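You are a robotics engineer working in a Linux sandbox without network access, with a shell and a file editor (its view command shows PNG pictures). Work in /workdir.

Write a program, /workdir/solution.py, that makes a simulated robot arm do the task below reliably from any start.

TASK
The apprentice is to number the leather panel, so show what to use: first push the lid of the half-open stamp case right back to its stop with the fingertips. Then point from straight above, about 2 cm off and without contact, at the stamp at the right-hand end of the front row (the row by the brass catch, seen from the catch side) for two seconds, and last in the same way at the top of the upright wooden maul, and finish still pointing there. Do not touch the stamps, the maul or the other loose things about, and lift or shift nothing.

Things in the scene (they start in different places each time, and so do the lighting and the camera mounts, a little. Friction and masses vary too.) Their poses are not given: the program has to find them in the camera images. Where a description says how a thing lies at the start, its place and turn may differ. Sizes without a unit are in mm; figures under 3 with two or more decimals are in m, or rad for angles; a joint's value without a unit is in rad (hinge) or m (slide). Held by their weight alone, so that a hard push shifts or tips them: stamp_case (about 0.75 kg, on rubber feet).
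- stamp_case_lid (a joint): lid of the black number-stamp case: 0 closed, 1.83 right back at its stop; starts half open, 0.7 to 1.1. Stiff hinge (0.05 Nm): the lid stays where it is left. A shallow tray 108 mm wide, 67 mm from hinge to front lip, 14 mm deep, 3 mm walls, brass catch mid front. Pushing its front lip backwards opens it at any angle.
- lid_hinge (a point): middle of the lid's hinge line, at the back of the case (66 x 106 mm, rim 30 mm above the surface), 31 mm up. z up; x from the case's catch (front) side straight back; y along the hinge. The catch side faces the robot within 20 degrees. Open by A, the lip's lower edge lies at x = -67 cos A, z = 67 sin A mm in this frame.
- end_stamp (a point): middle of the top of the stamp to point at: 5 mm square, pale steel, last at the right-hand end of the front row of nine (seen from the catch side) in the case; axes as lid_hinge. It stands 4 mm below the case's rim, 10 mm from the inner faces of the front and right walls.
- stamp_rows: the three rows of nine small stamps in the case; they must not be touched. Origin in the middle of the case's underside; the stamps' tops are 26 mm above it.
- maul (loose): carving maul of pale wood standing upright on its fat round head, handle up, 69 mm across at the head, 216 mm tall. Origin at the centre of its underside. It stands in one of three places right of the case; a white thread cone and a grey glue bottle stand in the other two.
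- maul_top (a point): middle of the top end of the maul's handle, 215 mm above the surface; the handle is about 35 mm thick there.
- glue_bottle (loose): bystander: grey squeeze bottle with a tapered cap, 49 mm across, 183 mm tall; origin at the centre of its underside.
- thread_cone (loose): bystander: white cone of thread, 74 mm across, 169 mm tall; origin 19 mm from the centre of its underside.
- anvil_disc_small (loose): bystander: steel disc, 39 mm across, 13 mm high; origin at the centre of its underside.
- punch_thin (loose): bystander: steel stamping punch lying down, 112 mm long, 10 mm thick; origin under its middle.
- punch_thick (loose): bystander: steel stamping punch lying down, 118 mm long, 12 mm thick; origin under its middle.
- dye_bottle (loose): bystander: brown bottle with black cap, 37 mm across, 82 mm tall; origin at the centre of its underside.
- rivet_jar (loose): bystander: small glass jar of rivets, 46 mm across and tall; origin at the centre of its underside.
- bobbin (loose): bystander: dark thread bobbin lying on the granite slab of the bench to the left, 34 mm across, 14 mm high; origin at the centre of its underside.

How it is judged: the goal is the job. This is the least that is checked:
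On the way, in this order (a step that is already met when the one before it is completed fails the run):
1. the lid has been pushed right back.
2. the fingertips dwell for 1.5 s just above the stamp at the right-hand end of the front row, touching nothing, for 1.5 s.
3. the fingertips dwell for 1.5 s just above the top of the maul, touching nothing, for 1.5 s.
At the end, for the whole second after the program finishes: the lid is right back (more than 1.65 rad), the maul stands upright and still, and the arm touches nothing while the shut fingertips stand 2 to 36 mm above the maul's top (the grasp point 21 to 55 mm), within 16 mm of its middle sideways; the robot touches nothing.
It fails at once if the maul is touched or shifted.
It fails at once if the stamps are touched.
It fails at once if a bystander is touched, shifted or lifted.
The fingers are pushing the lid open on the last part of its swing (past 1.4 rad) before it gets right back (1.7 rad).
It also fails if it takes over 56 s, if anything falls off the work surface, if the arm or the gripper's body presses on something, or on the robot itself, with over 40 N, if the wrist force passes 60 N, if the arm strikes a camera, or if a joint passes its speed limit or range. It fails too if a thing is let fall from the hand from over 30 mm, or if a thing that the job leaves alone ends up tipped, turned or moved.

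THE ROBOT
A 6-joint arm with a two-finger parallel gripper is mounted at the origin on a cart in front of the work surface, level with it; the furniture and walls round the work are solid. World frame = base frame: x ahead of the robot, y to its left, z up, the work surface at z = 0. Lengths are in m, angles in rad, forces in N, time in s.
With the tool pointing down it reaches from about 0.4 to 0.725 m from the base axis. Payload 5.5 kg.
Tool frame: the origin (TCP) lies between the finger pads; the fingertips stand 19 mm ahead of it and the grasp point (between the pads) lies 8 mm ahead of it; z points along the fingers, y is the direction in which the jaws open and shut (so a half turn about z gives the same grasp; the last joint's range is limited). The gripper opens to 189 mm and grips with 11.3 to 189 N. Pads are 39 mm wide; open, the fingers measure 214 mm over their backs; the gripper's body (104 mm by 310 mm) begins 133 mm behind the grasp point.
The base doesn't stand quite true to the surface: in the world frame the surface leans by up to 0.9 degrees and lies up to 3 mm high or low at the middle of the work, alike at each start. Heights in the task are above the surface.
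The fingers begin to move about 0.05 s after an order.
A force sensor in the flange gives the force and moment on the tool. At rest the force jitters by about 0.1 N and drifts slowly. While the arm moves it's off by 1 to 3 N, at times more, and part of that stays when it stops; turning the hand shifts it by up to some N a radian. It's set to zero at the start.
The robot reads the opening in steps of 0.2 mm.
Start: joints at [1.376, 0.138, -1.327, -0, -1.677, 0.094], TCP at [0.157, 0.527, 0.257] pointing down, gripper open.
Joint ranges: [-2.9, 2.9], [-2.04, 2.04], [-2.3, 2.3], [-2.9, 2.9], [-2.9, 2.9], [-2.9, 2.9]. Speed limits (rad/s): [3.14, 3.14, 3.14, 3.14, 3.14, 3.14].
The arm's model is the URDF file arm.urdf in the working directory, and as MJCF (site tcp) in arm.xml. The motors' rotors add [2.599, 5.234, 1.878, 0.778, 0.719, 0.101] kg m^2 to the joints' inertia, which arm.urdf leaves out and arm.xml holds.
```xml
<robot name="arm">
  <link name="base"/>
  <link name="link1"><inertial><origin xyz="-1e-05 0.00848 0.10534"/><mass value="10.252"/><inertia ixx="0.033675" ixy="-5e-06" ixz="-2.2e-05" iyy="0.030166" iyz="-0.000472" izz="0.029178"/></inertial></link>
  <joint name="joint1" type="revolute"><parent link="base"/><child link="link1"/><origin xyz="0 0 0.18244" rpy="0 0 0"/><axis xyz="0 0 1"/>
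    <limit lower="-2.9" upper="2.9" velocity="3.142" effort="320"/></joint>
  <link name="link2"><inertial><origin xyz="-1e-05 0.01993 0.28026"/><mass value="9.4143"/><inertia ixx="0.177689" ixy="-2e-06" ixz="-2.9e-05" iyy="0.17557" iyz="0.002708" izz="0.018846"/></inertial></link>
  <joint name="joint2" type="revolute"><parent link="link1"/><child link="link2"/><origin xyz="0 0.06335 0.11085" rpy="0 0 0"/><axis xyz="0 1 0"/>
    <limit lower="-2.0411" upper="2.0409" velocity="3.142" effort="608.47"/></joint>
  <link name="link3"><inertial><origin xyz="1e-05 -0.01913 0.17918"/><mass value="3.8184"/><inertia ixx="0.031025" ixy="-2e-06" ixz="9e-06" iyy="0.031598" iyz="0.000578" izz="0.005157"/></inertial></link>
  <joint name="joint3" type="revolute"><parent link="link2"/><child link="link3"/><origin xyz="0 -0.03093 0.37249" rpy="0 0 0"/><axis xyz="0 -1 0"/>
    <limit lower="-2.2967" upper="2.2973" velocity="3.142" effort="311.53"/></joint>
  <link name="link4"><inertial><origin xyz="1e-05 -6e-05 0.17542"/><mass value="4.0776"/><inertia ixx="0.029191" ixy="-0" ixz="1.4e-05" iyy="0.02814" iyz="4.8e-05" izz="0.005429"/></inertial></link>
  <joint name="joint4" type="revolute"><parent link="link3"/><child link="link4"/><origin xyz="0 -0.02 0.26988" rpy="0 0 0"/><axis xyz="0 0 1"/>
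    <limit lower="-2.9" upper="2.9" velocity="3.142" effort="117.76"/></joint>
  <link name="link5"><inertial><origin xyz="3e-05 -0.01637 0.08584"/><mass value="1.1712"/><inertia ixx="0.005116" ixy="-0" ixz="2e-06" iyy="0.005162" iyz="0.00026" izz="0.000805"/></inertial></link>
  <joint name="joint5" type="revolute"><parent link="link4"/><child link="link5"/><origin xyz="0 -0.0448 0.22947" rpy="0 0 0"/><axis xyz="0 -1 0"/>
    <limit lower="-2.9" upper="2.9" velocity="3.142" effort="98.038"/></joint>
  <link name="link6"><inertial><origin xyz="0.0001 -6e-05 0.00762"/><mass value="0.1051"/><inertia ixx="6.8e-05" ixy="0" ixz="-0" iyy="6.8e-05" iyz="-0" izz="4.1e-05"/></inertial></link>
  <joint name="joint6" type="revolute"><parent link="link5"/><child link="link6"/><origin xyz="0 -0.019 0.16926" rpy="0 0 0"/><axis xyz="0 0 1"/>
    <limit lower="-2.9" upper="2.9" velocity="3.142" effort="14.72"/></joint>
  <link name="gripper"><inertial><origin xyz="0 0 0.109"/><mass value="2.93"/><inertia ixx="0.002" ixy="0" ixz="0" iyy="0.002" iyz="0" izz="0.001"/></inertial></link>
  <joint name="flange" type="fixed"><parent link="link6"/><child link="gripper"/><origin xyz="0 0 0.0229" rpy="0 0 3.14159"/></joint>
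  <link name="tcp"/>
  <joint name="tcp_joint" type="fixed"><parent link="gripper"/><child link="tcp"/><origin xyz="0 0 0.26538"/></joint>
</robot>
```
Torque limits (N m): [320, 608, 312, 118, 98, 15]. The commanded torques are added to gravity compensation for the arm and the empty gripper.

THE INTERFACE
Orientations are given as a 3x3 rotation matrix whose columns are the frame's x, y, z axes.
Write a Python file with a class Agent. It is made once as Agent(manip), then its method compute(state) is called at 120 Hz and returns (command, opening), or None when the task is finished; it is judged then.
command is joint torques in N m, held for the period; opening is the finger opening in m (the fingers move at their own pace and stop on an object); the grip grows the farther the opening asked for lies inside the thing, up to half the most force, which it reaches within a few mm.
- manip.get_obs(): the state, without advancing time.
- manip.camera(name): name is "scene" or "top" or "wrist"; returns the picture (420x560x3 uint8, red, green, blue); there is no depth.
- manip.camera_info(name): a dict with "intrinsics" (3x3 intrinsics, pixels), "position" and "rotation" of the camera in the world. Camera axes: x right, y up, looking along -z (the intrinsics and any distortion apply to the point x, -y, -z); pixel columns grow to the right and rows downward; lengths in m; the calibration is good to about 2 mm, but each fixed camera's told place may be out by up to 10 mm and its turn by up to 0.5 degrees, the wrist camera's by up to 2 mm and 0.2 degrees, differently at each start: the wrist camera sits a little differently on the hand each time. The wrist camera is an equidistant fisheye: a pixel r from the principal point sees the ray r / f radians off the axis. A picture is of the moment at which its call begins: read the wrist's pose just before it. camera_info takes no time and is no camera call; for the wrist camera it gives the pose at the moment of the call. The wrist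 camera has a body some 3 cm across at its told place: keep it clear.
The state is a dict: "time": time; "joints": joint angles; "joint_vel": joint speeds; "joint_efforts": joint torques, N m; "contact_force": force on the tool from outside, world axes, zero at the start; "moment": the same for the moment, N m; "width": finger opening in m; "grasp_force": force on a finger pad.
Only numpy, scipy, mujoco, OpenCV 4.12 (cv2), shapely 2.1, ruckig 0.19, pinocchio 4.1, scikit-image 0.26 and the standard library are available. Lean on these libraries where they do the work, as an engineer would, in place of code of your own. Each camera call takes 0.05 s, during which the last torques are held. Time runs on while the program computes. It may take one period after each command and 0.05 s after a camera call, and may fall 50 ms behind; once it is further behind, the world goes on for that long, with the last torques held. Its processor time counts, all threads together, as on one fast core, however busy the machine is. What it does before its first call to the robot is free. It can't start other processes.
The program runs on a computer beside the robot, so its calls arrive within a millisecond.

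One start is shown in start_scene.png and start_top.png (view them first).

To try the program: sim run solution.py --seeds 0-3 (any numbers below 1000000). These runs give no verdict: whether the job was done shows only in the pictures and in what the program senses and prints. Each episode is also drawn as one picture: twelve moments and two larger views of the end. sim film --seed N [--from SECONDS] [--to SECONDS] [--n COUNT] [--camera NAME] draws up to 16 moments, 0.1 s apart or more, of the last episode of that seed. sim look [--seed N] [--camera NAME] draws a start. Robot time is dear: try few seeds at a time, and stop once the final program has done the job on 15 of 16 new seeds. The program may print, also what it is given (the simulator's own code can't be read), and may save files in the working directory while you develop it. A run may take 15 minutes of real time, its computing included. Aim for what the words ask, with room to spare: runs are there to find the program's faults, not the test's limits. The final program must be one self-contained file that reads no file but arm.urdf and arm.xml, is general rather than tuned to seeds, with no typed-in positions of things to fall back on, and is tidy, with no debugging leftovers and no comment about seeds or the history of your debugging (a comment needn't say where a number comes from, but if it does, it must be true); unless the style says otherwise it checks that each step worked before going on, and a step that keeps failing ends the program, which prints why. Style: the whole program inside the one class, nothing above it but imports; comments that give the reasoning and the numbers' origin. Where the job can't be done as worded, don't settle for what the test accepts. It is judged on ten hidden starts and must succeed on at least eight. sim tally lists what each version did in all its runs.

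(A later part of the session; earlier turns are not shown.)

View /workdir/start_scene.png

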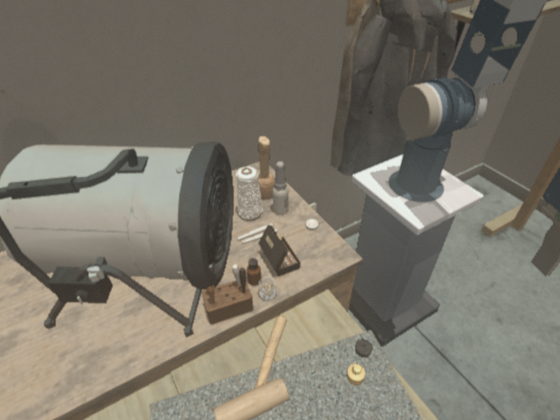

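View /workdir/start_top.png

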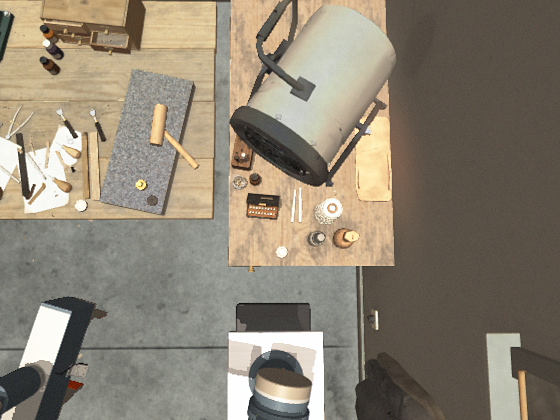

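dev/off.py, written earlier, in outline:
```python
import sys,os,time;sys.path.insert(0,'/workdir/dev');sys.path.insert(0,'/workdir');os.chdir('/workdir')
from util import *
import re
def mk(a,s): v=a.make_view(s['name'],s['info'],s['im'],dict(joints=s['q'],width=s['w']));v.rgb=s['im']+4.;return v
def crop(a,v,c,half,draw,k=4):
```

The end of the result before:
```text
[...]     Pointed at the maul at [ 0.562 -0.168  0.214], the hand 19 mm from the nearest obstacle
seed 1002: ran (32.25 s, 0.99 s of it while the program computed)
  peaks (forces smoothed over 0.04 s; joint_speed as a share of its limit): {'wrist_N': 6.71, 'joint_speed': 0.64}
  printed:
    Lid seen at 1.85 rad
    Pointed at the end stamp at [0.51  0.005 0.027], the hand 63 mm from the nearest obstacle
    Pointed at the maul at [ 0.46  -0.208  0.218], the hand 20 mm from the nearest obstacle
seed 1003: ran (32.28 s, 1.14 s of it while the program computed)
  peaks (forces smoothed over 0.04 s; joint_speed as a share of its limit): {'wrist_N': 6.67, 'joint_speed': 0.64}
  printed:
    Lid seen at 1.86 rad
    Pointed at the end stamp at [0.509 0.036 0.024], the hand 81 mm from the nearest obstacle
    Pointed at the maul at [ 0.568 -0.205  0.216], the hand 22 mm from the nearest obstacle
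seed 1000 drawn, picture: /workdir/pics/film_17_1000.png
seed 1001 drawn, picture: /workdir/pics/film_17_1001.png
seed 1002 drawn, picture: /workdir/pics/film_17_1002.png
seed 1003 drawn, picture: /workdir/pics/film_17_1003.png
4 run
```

```bash
cd /workdir; cat > dev/sheet.py <<'E'
import cv2,sys,glob,numpy as np
R=[]
for s in sys.argv[1:]:
    im=cv2.imread(sorted(glob.glob(f'pics/film_*_{s}.png'))[-1])
    T=[cv2.resize(im[225*(k//4)+30:225*(k//4)+170,300*(k%4)+100:300*(k%4)+200],(300,420),interpolation=cv2.INTER_CUBIC) for k in (0,5,8,11)]
    T+=[im[690:1110,130:470],cv2.resize(im[800:980,840:1060],(513,420),interpolation=cv2.INTER_CUBIC)]
    R.append((255*(np.hstack(T)/255)**.7).astype('u1'))
cv2.imwrite('/tmp/a.png',np.vstack(R))
E
python dev/sheet.py 1000 1001 1002 1003
```

View /tmp/a.png

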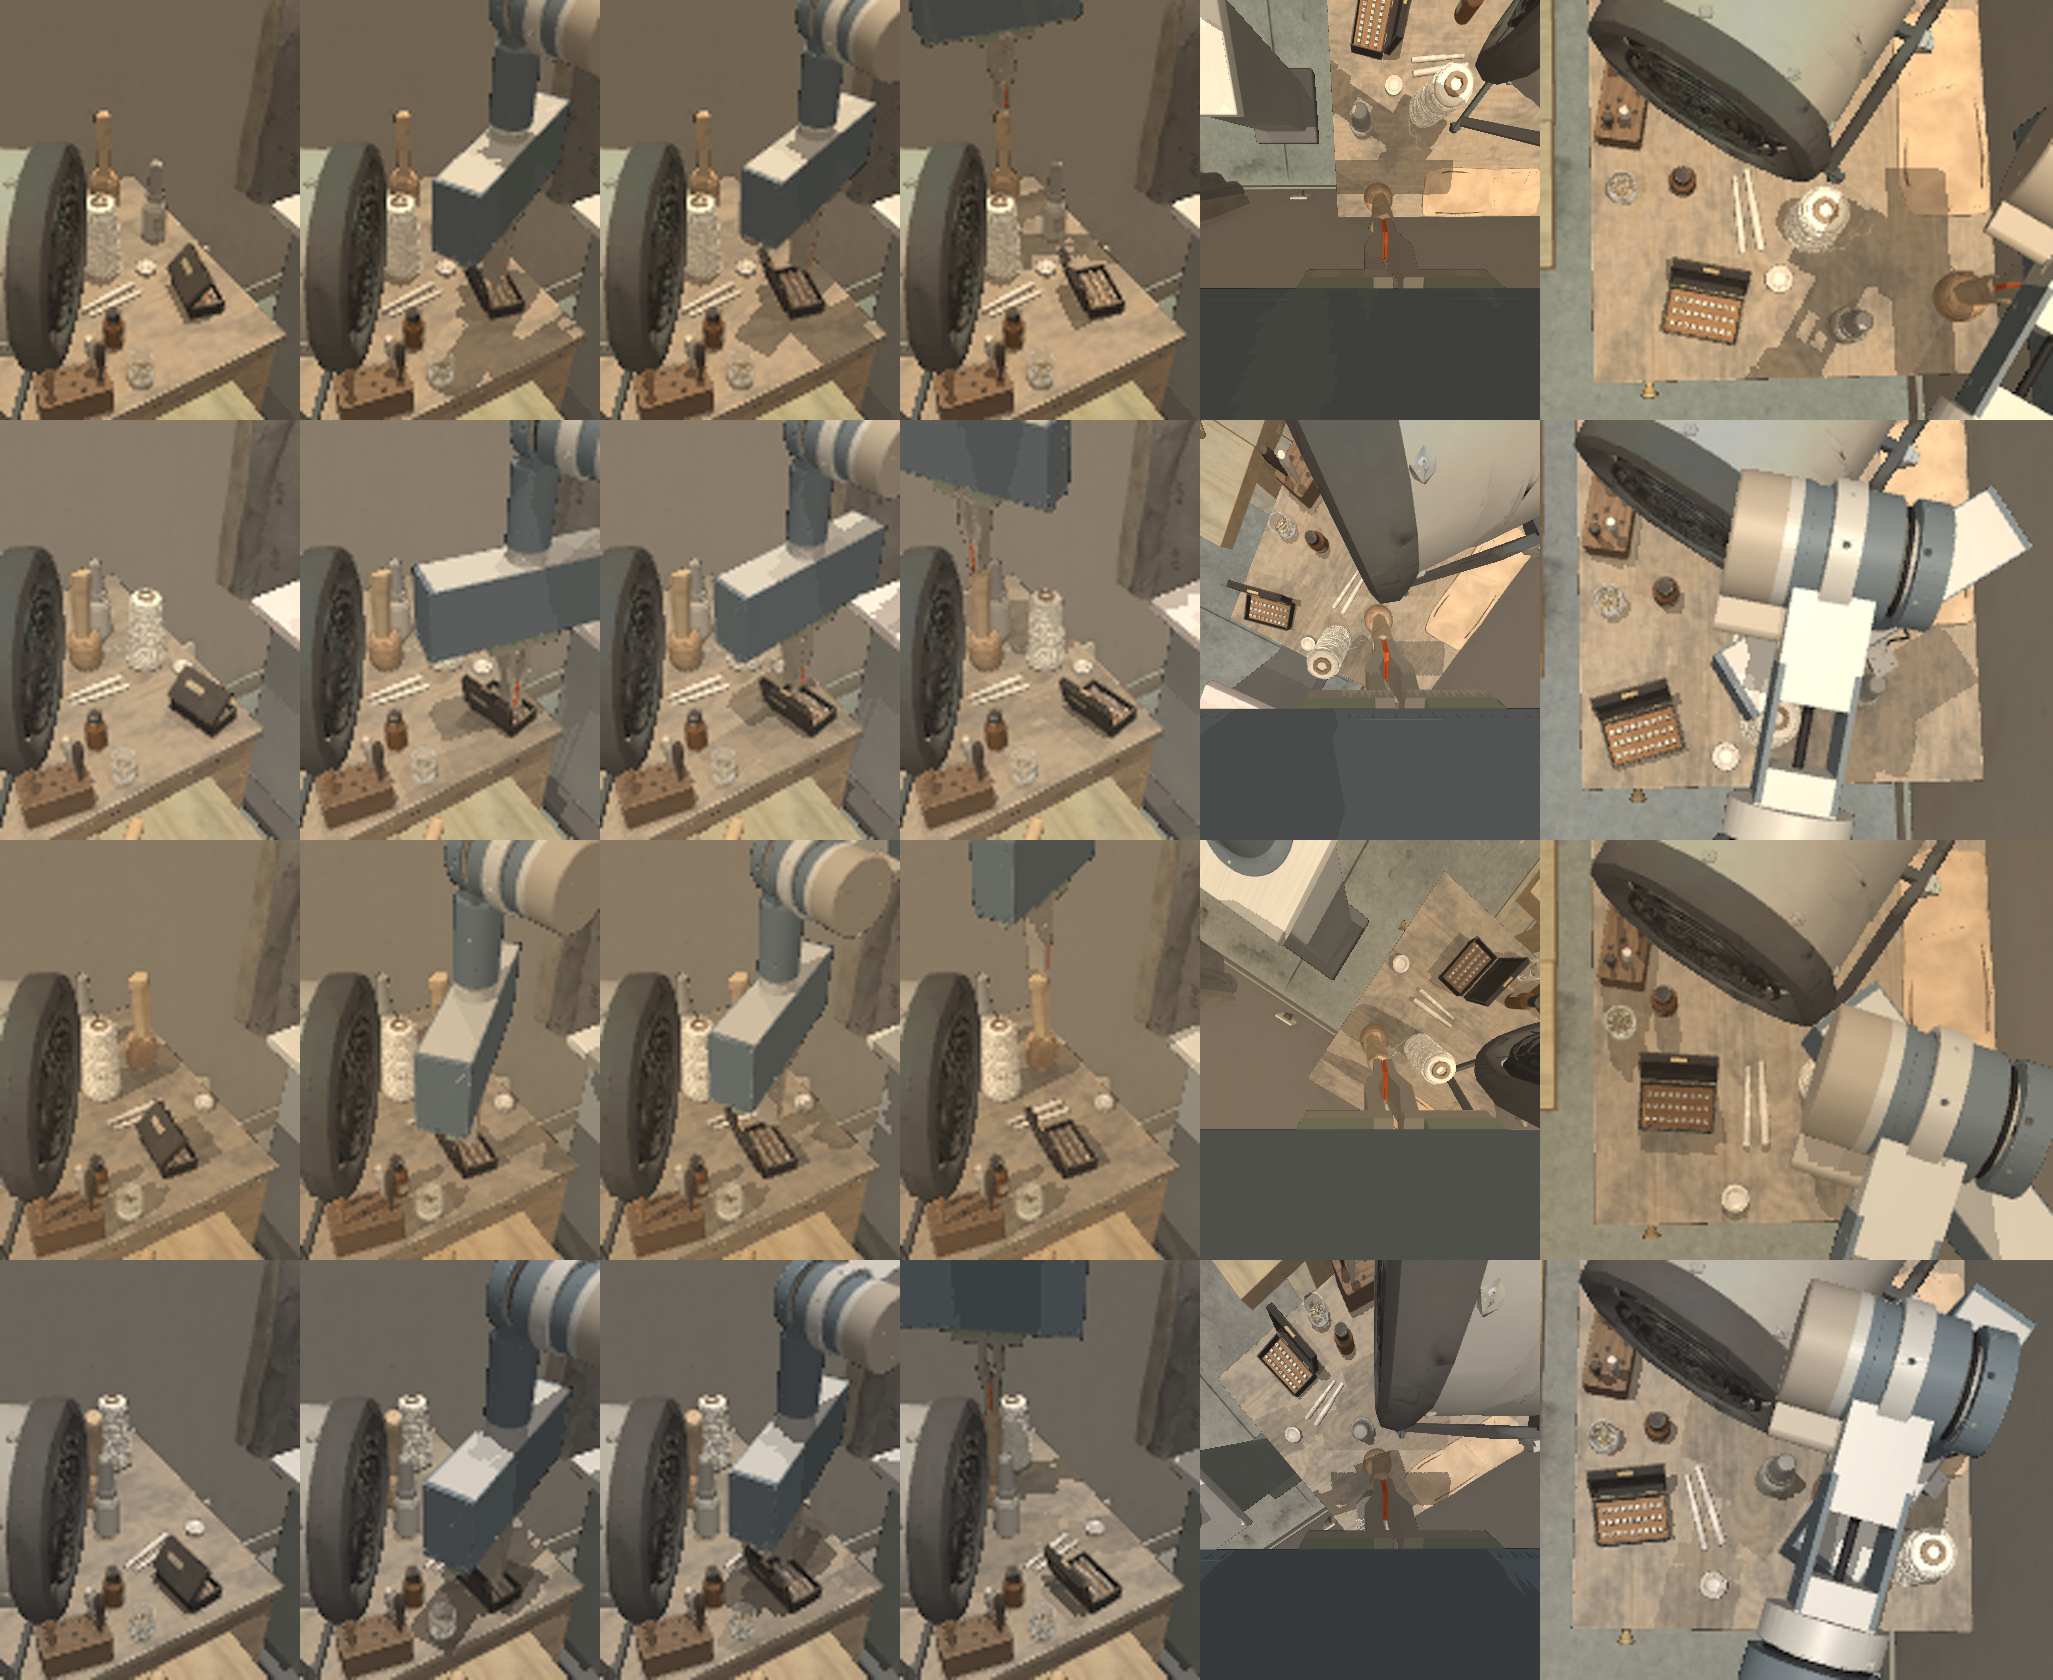

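```bash
cd /workdir; f=$(sim film --seed 1000 --from 31 --to 31.1 --n 1 --camera top | awk '{print $2}'); python -c "
import cv2,numpy as np
a=cv2.imread('pics/film_17_1000.png')[675:,600:];b=cv2.imread('pics/film_17_1001.png')[675:,600:];print(cv2.imread('$f').shape)
cv2.imwrite('/tmp/a.png',(255*(np.hstack([cv2.resize(x[60:400,280:600],None,fx=3,fy=3,interpolation=cv2.INTER_CUBIC) for x in (a,b)])/255)**.6).astype('u1'))"
cat > dev/wall.py <<'E'
from off import *
a=Agent(None)
# sweep the wall's y: wall socket and skirting must coincide between wrist views
I=[]
S=[s for k in (1,4,9) for s in load(k)['shots'] if s['name']=='wrist' and s['w']>.1]
best=[]
for y in np.arange(-.47,-.41,.005):
    X,Z=np.meshgrid(np.arange(.03,.23,.002),np.arange(-.28,-.5,-.002));P=np.dstack([X,np.full(X.shape,y),Z]);R=[]
    for s in S:
        v=mk(a,s);px=a.project(v,P).astype('f4')
        if cv2.remap(v.clear,px,None,1)[30:80,25:75].min()>.9: r=cv2.remap(v.light,px,None,1)[30:80,25:75];R.append((r-r.mean())/r.std())
    print(round(y,3),len(R),np.mean(R,0).std().round(3))
E
python dev/wall.py
```

View /tmp/a.png

```text
(450, 1200, 3)
-0.47 11 0.328
-0.465 11 0.413
-0.46 11 0.599
-0.455 11 0.648
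-0.45 11 0.689
-0.445 11 0.755
-0.44 11 0.817
-0.435 12 0.875
-0.43 12 0.921
-0.425 13 0.92
-0.42 13 0.893
-0.415 13 0.856
```

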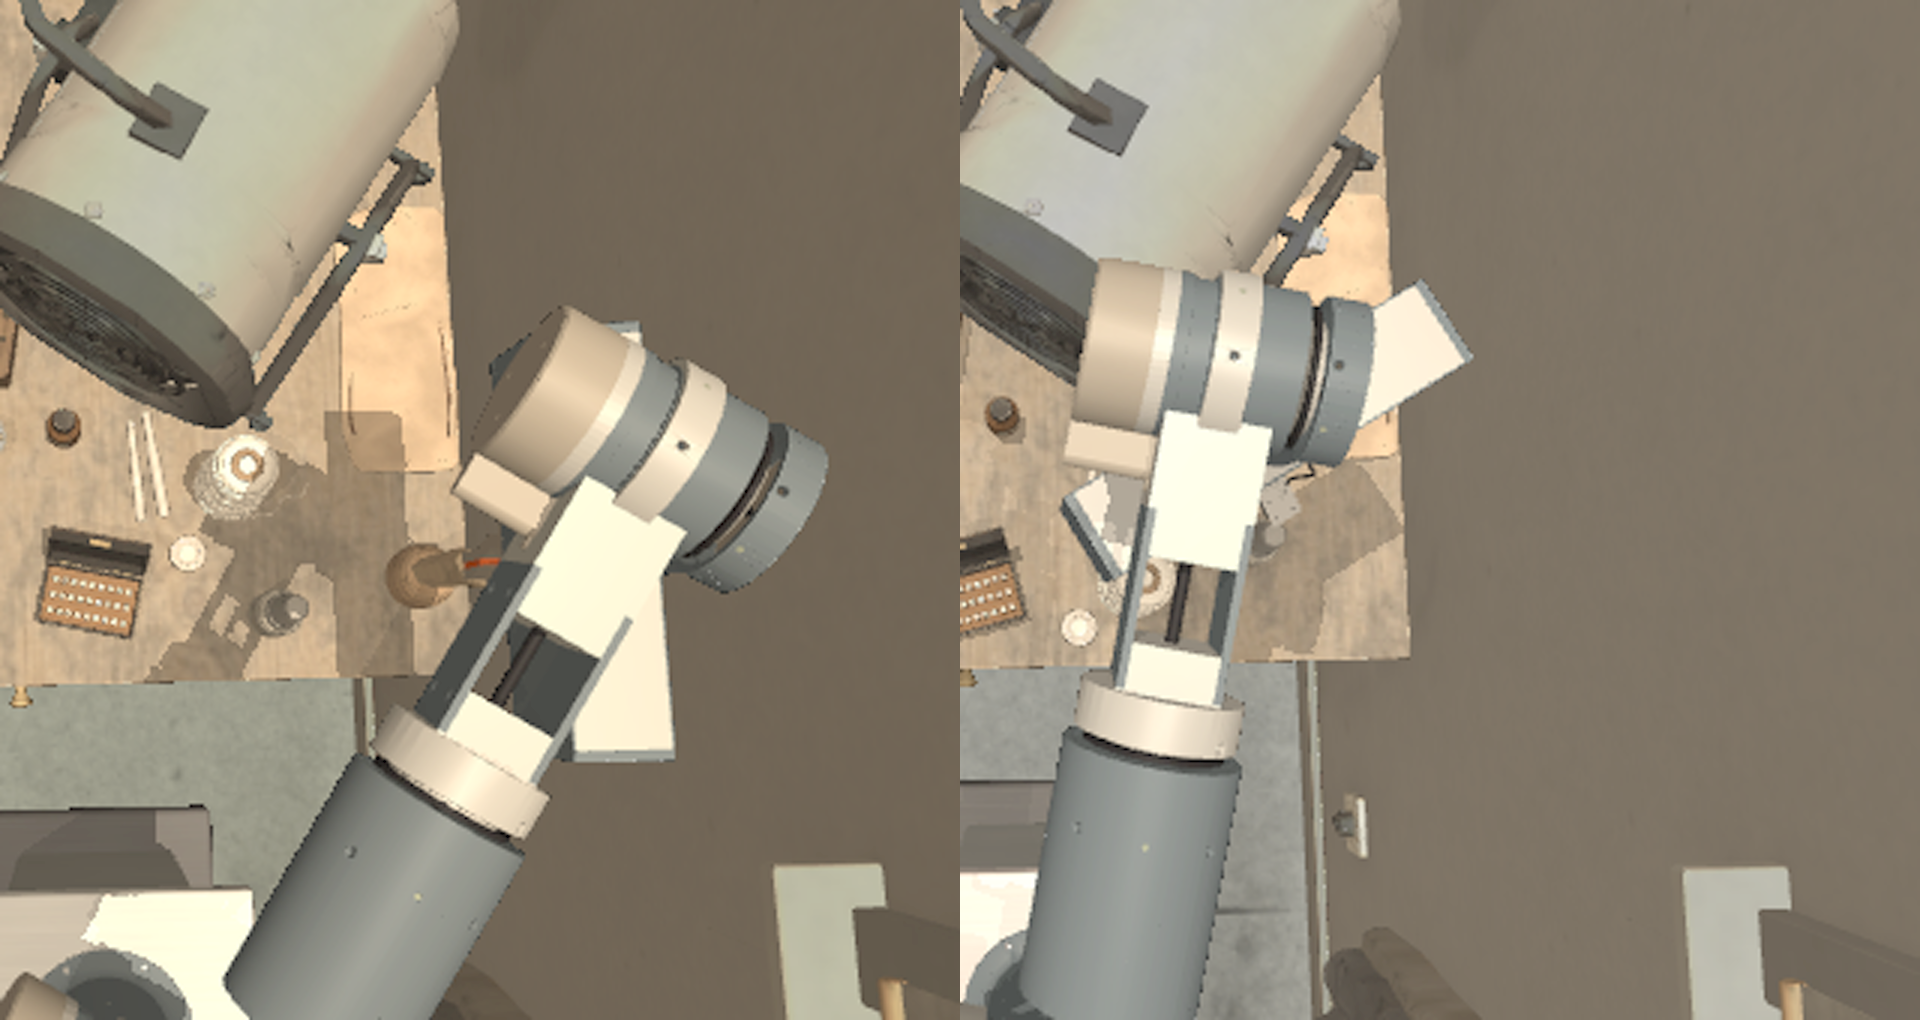

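```bash
cd /workdir; sim run solution.py --seeds 1004-1009 | grep -v drawn; python dev/sheet.py 1004 1005 1006 1007 1008 1009; python -c "
import cv2;cv2.imwrite('/tmp/a.png',cv2.resize(cv2.imread('/tmp/a.png'),None,fx=.75,fy=.75,interpolation=cv2.INTER_AREA))"
```

View /tmp/a.png

```text
seed 1004: ran (32.37 s, 0.92 s of it while the program computed)
  peaks (forces smoothed over 0.04 s; joint_speed as a share of its limit): {'wrist_N': 6.69, 'joint_speed': 0.64}
  printed:
    Lid seen at 1.88 rad
    Pointed at the end stamp at [0.526 0.058 0.024], the hand 70 mm from the nearest obstacle
    Pointed at the maul at [ 0.533 -0.308  0.218], the hand 24 mm from the nearest obstacle
seed 1005: ran (31.91 s, 1.06 s of it while the program computed)
  peaks (forces smoothed over 0.04 s; joint_speed as a share of its limit): {'wrist_N': 6.65, 'joint_speed': 0.64}
  printed:
    Lid seen at 1.86 rad
    Pointed at the end stamp at [ 0.542 -0.025  0.026], the hand 26 mm from the nearest obstacle
    Pointed at the maul at [ 0.506 -0.263  0.215], the hand 19 mm from the nearest obstacle
seed 1006: ran (31.91 s, 0.95 s of it while the program computed)
  peaks (forces smoothed over 0.04 s; joint_speed as a share of its limit): {'wrist_N': 6.71, 'joint_speed': 0.64}
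  printed:
    Lid seen at 1.85 rad
    Pointed at the end stamp at [0.493 0.022 0.023], the hand 80 mm from the nearest obstacle
    Pointed at the maul at [ 0.487 -0.174  0.215], the hand 22 mm from the nearest obstacle
seed 1007: ran (31.93 s, 0.91 s of it while the program computed)
  peaks (forces smoothed over 0.04 s; joint_speed as a share of its limit): {'wrist_N': 6.69, 'joint_speed': 0.64}
  printed:
    Lid seen at 1.84 rad
    Pointed at the end stamp at [0.45  0.001 0.027], the hand 75 mm from the nearest obstacle
    Pointed at the maul at [ 0.557 -0.193  0.214], the hand 17 mm from the nearest obstacle
seed 1008: ran (31.47 s, 1.04 s of it while the program computed)
  peaks (forces smoothed over 0.04 s; joint_speed as a share of its limit): {'wrist_N': 6.73, 'joint_speed': 0.64}
  printed:
    Lid seen at 1.85 rad
    Pointed at the end stamp at [0.512 0.027 0.024], the hand 45 mm from the nearest obstacle
    Pointed at the maul at [ 0.428 -0.134  0.218], the hand 23 mm from the nearest obstacle
seed 1009: ran (32.01 s, 1.07 s of it while the program computed)
  peaks (forces smoothed over 0.04 s; joint_speed as a share of its limit): {'wrist_N': 6.69, 'joint_speed': 0.64}
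  printed:
    Lid seen at 1.85 rad
    Pointed at the end stamp at [ 0.455 -0.002  0.026], the hand 70 mm from the nearest obstacle
    Pointed at the maul at [ 0.449 -0.262  0.216], the hand 20 mm from the nearest obstacle
6 run
```

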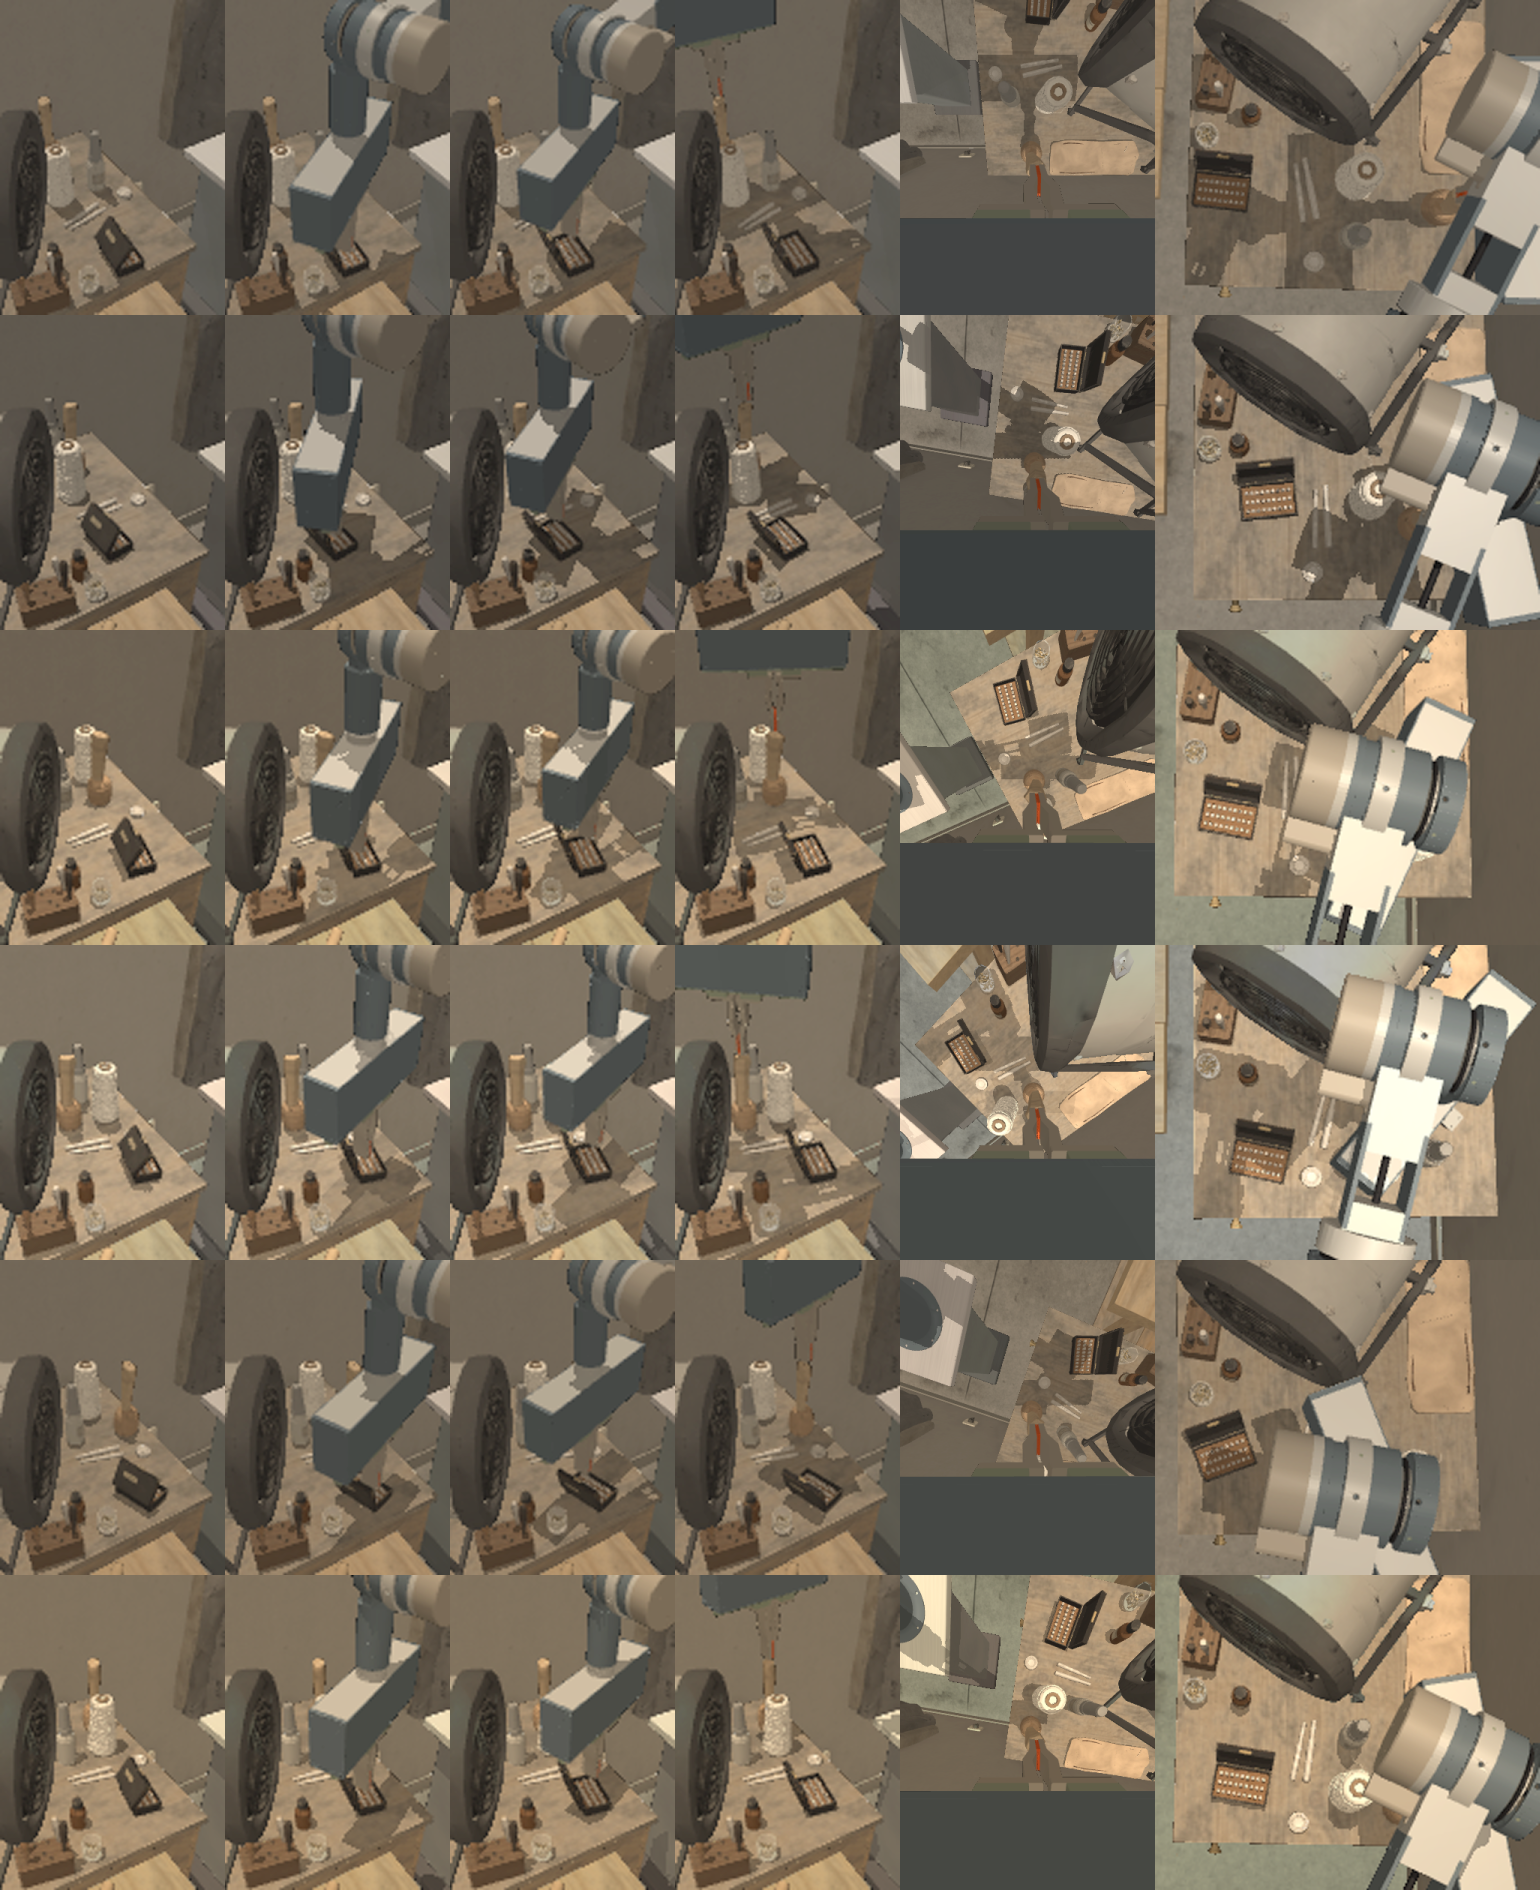

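```bash
cd /workdir; sim run solution.py --seeds 1010-1015 | grep -v drawn; python dev/sheet.py 1010 1011 1012 1013 1014 1015; python -c "
import cv2;cv2.imwrite('/tmp/a.png',cv2.resize(cv2.imread('/tmp/a.png'),None,fx=.75,fy=.75,interpolation=cv2.INTER_AREA))"; sim tally
```

View /tmp/a.png

```text
seed 1010: ran (31.52 s, 0.85 s of it while the program computed)
  peaks (forces smoothed over 0.04 s; joint_speed as a share of its limit): {'wrist_N': 6.64, 'joint_speed': 0.64}
  printed:
    Lid seen at 1.86 rad
    Pointed at the end stamp at [0.535 0.045 0.023], the hand 27 mm from the nearest obstacle
    Pointed at the maul at [ 0.443 -0.088  0.215], the hand 22 mm from the nearest obstacle
seed 1011: ran (32.36 s, 0.87 s of it while the program computed)
  peaks (forces smoothed over 0.04 s; joint_speed as a share of its limit): {'wrist_N': 6.66, 'joint_speed': 0.64}
  printed:
    Lid seen at 1.84 rad
    Pointed at the end stamp at [0.441 0.03  0.023], the hand 40 mm from the nearest obstacle
    Pointed at the maul at [ 0.476 -0.082  0.215], the hand 22 mm from the nearest obstacle
seed 1012: ran (32.48 s, 1.17 s of it while the program computed)
  peaks (forces smoothed over 0.04 s; joint_speed as a share of its limit): {'wrist_N': 6.64, 'joint_speed': 0.64}
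  printed:
    Lid seen at 1.84 rad
    Pointed at the end stamp at [0.445 0.038 0.025], the hand 79 mm from the nearest obstacle
    Pointed at the maul at [ 0.57  -0.129  0.214], the hand 19 mm from the nearest obstacle
seed 1013: ran (31.78 s, 1.03 s of it while the program computed)
  peaks (forces smoothed over 0.04 s; joint_speed as a share of its limit): {'wrist_N': 6.67, 'joint_speed': 0.64}
  printed:
    Lid seen at 1.84 rad
    Pointed at the end stamp at [ 0.445 -0.014  0.027], the hand 41 mm from the nearest obstacle
    Pointed at the maul at [ 0.489 -0.124  0.216], the hand 19 mm from the nearest obstacle
seed 1014: ran (32.31 s, 1.12 s of it while the program computed)
  peaks (forces smoothed over 0.04 s; joint_speed as a share of its limit): {'wrist_N': 6.7, 'joint_speed': 0.64}
  printed:
    Lid seen at 1.86 rad
    Pointed at the end stamp at [0.54  0.034 0.025], the hand 35 mm from the nearest obstacle
    Pointed at the maul at [ 0.584 -0.198  0.217], the hand 22 mm from the nearest obstacle
seed 1015: ran (32.48 s, 0.91 s of it while the program computed)
  peaks (forces smoothed over 0.04 s; joint_speed as a share of its limit): {'wrist_N': 6.66, 'joint_speed': 0.64}
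  printed:
    Lid seen at 1.85 rad
    Pointed at the end stamp at [0.446 0.047 0.024], the hand 99 mm from the nearest obstacle
    Pointed at the maul at [ 0.512 -0.118  0.215], the hand 20 mm from the nearest obstacle
6 run
version 1, dev/r1.py: 1 runs, on seeds 0; peak wrist force 0 N, highest fall 0 mm, largest shift of a thing to be left alone 0 mm
version 2, dev/r1.py: 1 runs, on seeds 0; peak wrist force 3 N, highest fall 0 mm, largest shift of a thing to be left alone 0 mm
version 3, dev/r2.py: 3 runs, on seeds 23-25; peak wrist force 4 N, highest fall 0 mm, largest shift of a thing to be left alone 0 mm
version 4, dev/w.py: 1 runs, on seeds 0; peak wrist force 7 N, highest fall 0 mm, largest shift of a thing to be left alone 0 mm
version 5, dev/w.py: 3 runs, on seeds 11,20,25; peak wrist force 7 N, highest fall 0 mm, largest shift of a thing to be left alone 0 mm
version 6, dev/w.py: 4 runs, on seeds 13-14,18,25; peak wrist force 7 N, highest fall 0 mm, largest shift of a thing to be left alone 0 mm
version 7, solution.py as it stands: 16 runs, on seeds 1000-1015; peak wrist force 7 N, highest fall 0 mm, largest shift of a thing to be left alone 0 mm
```

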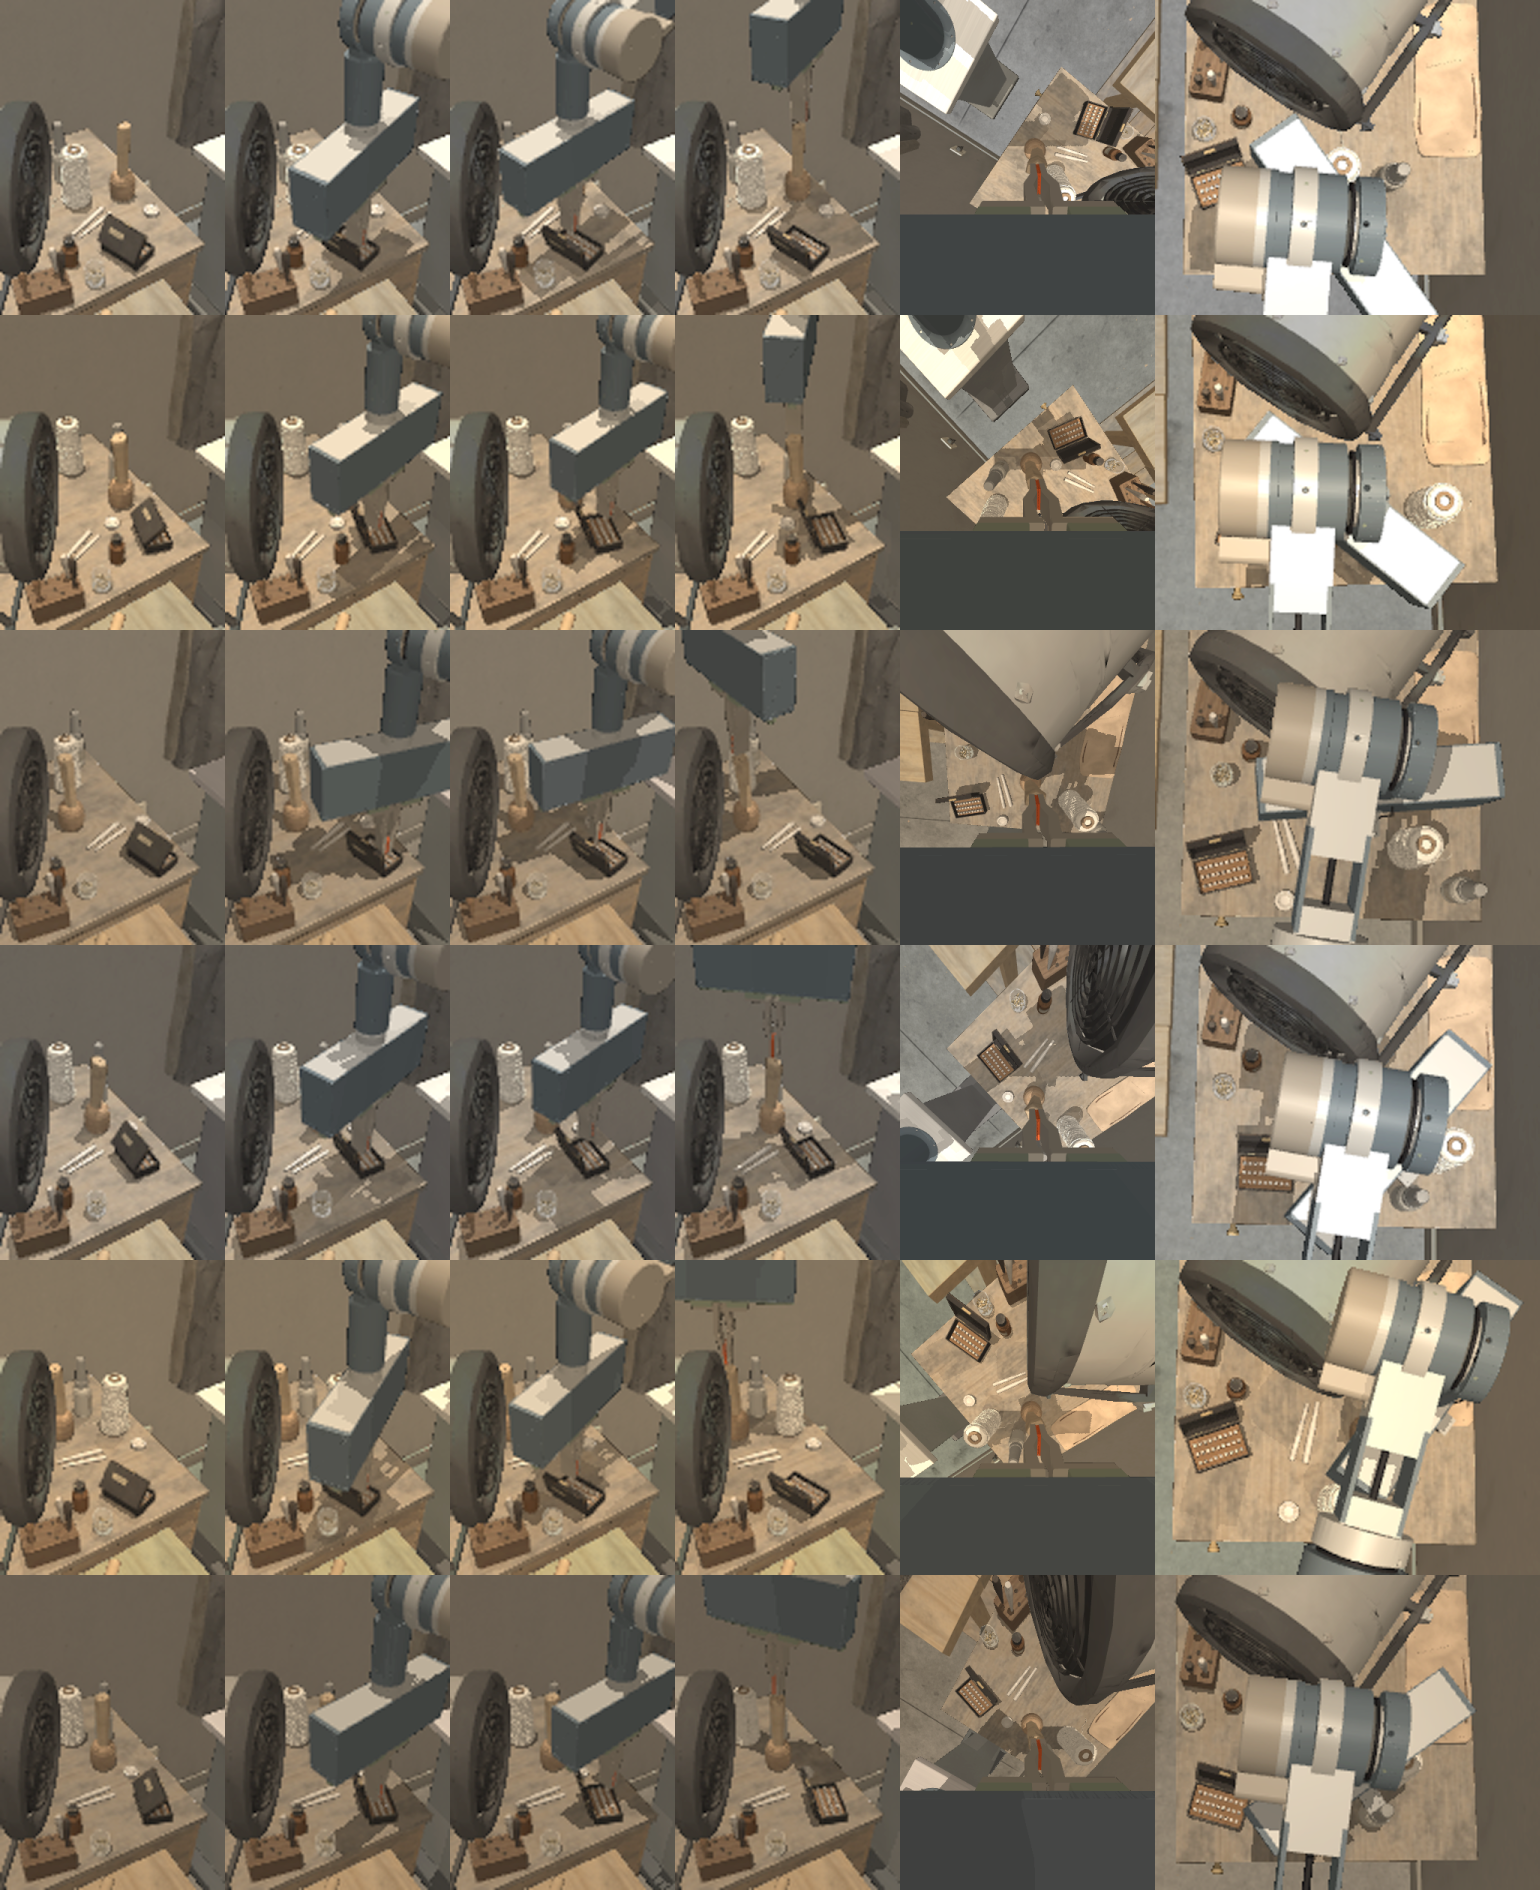

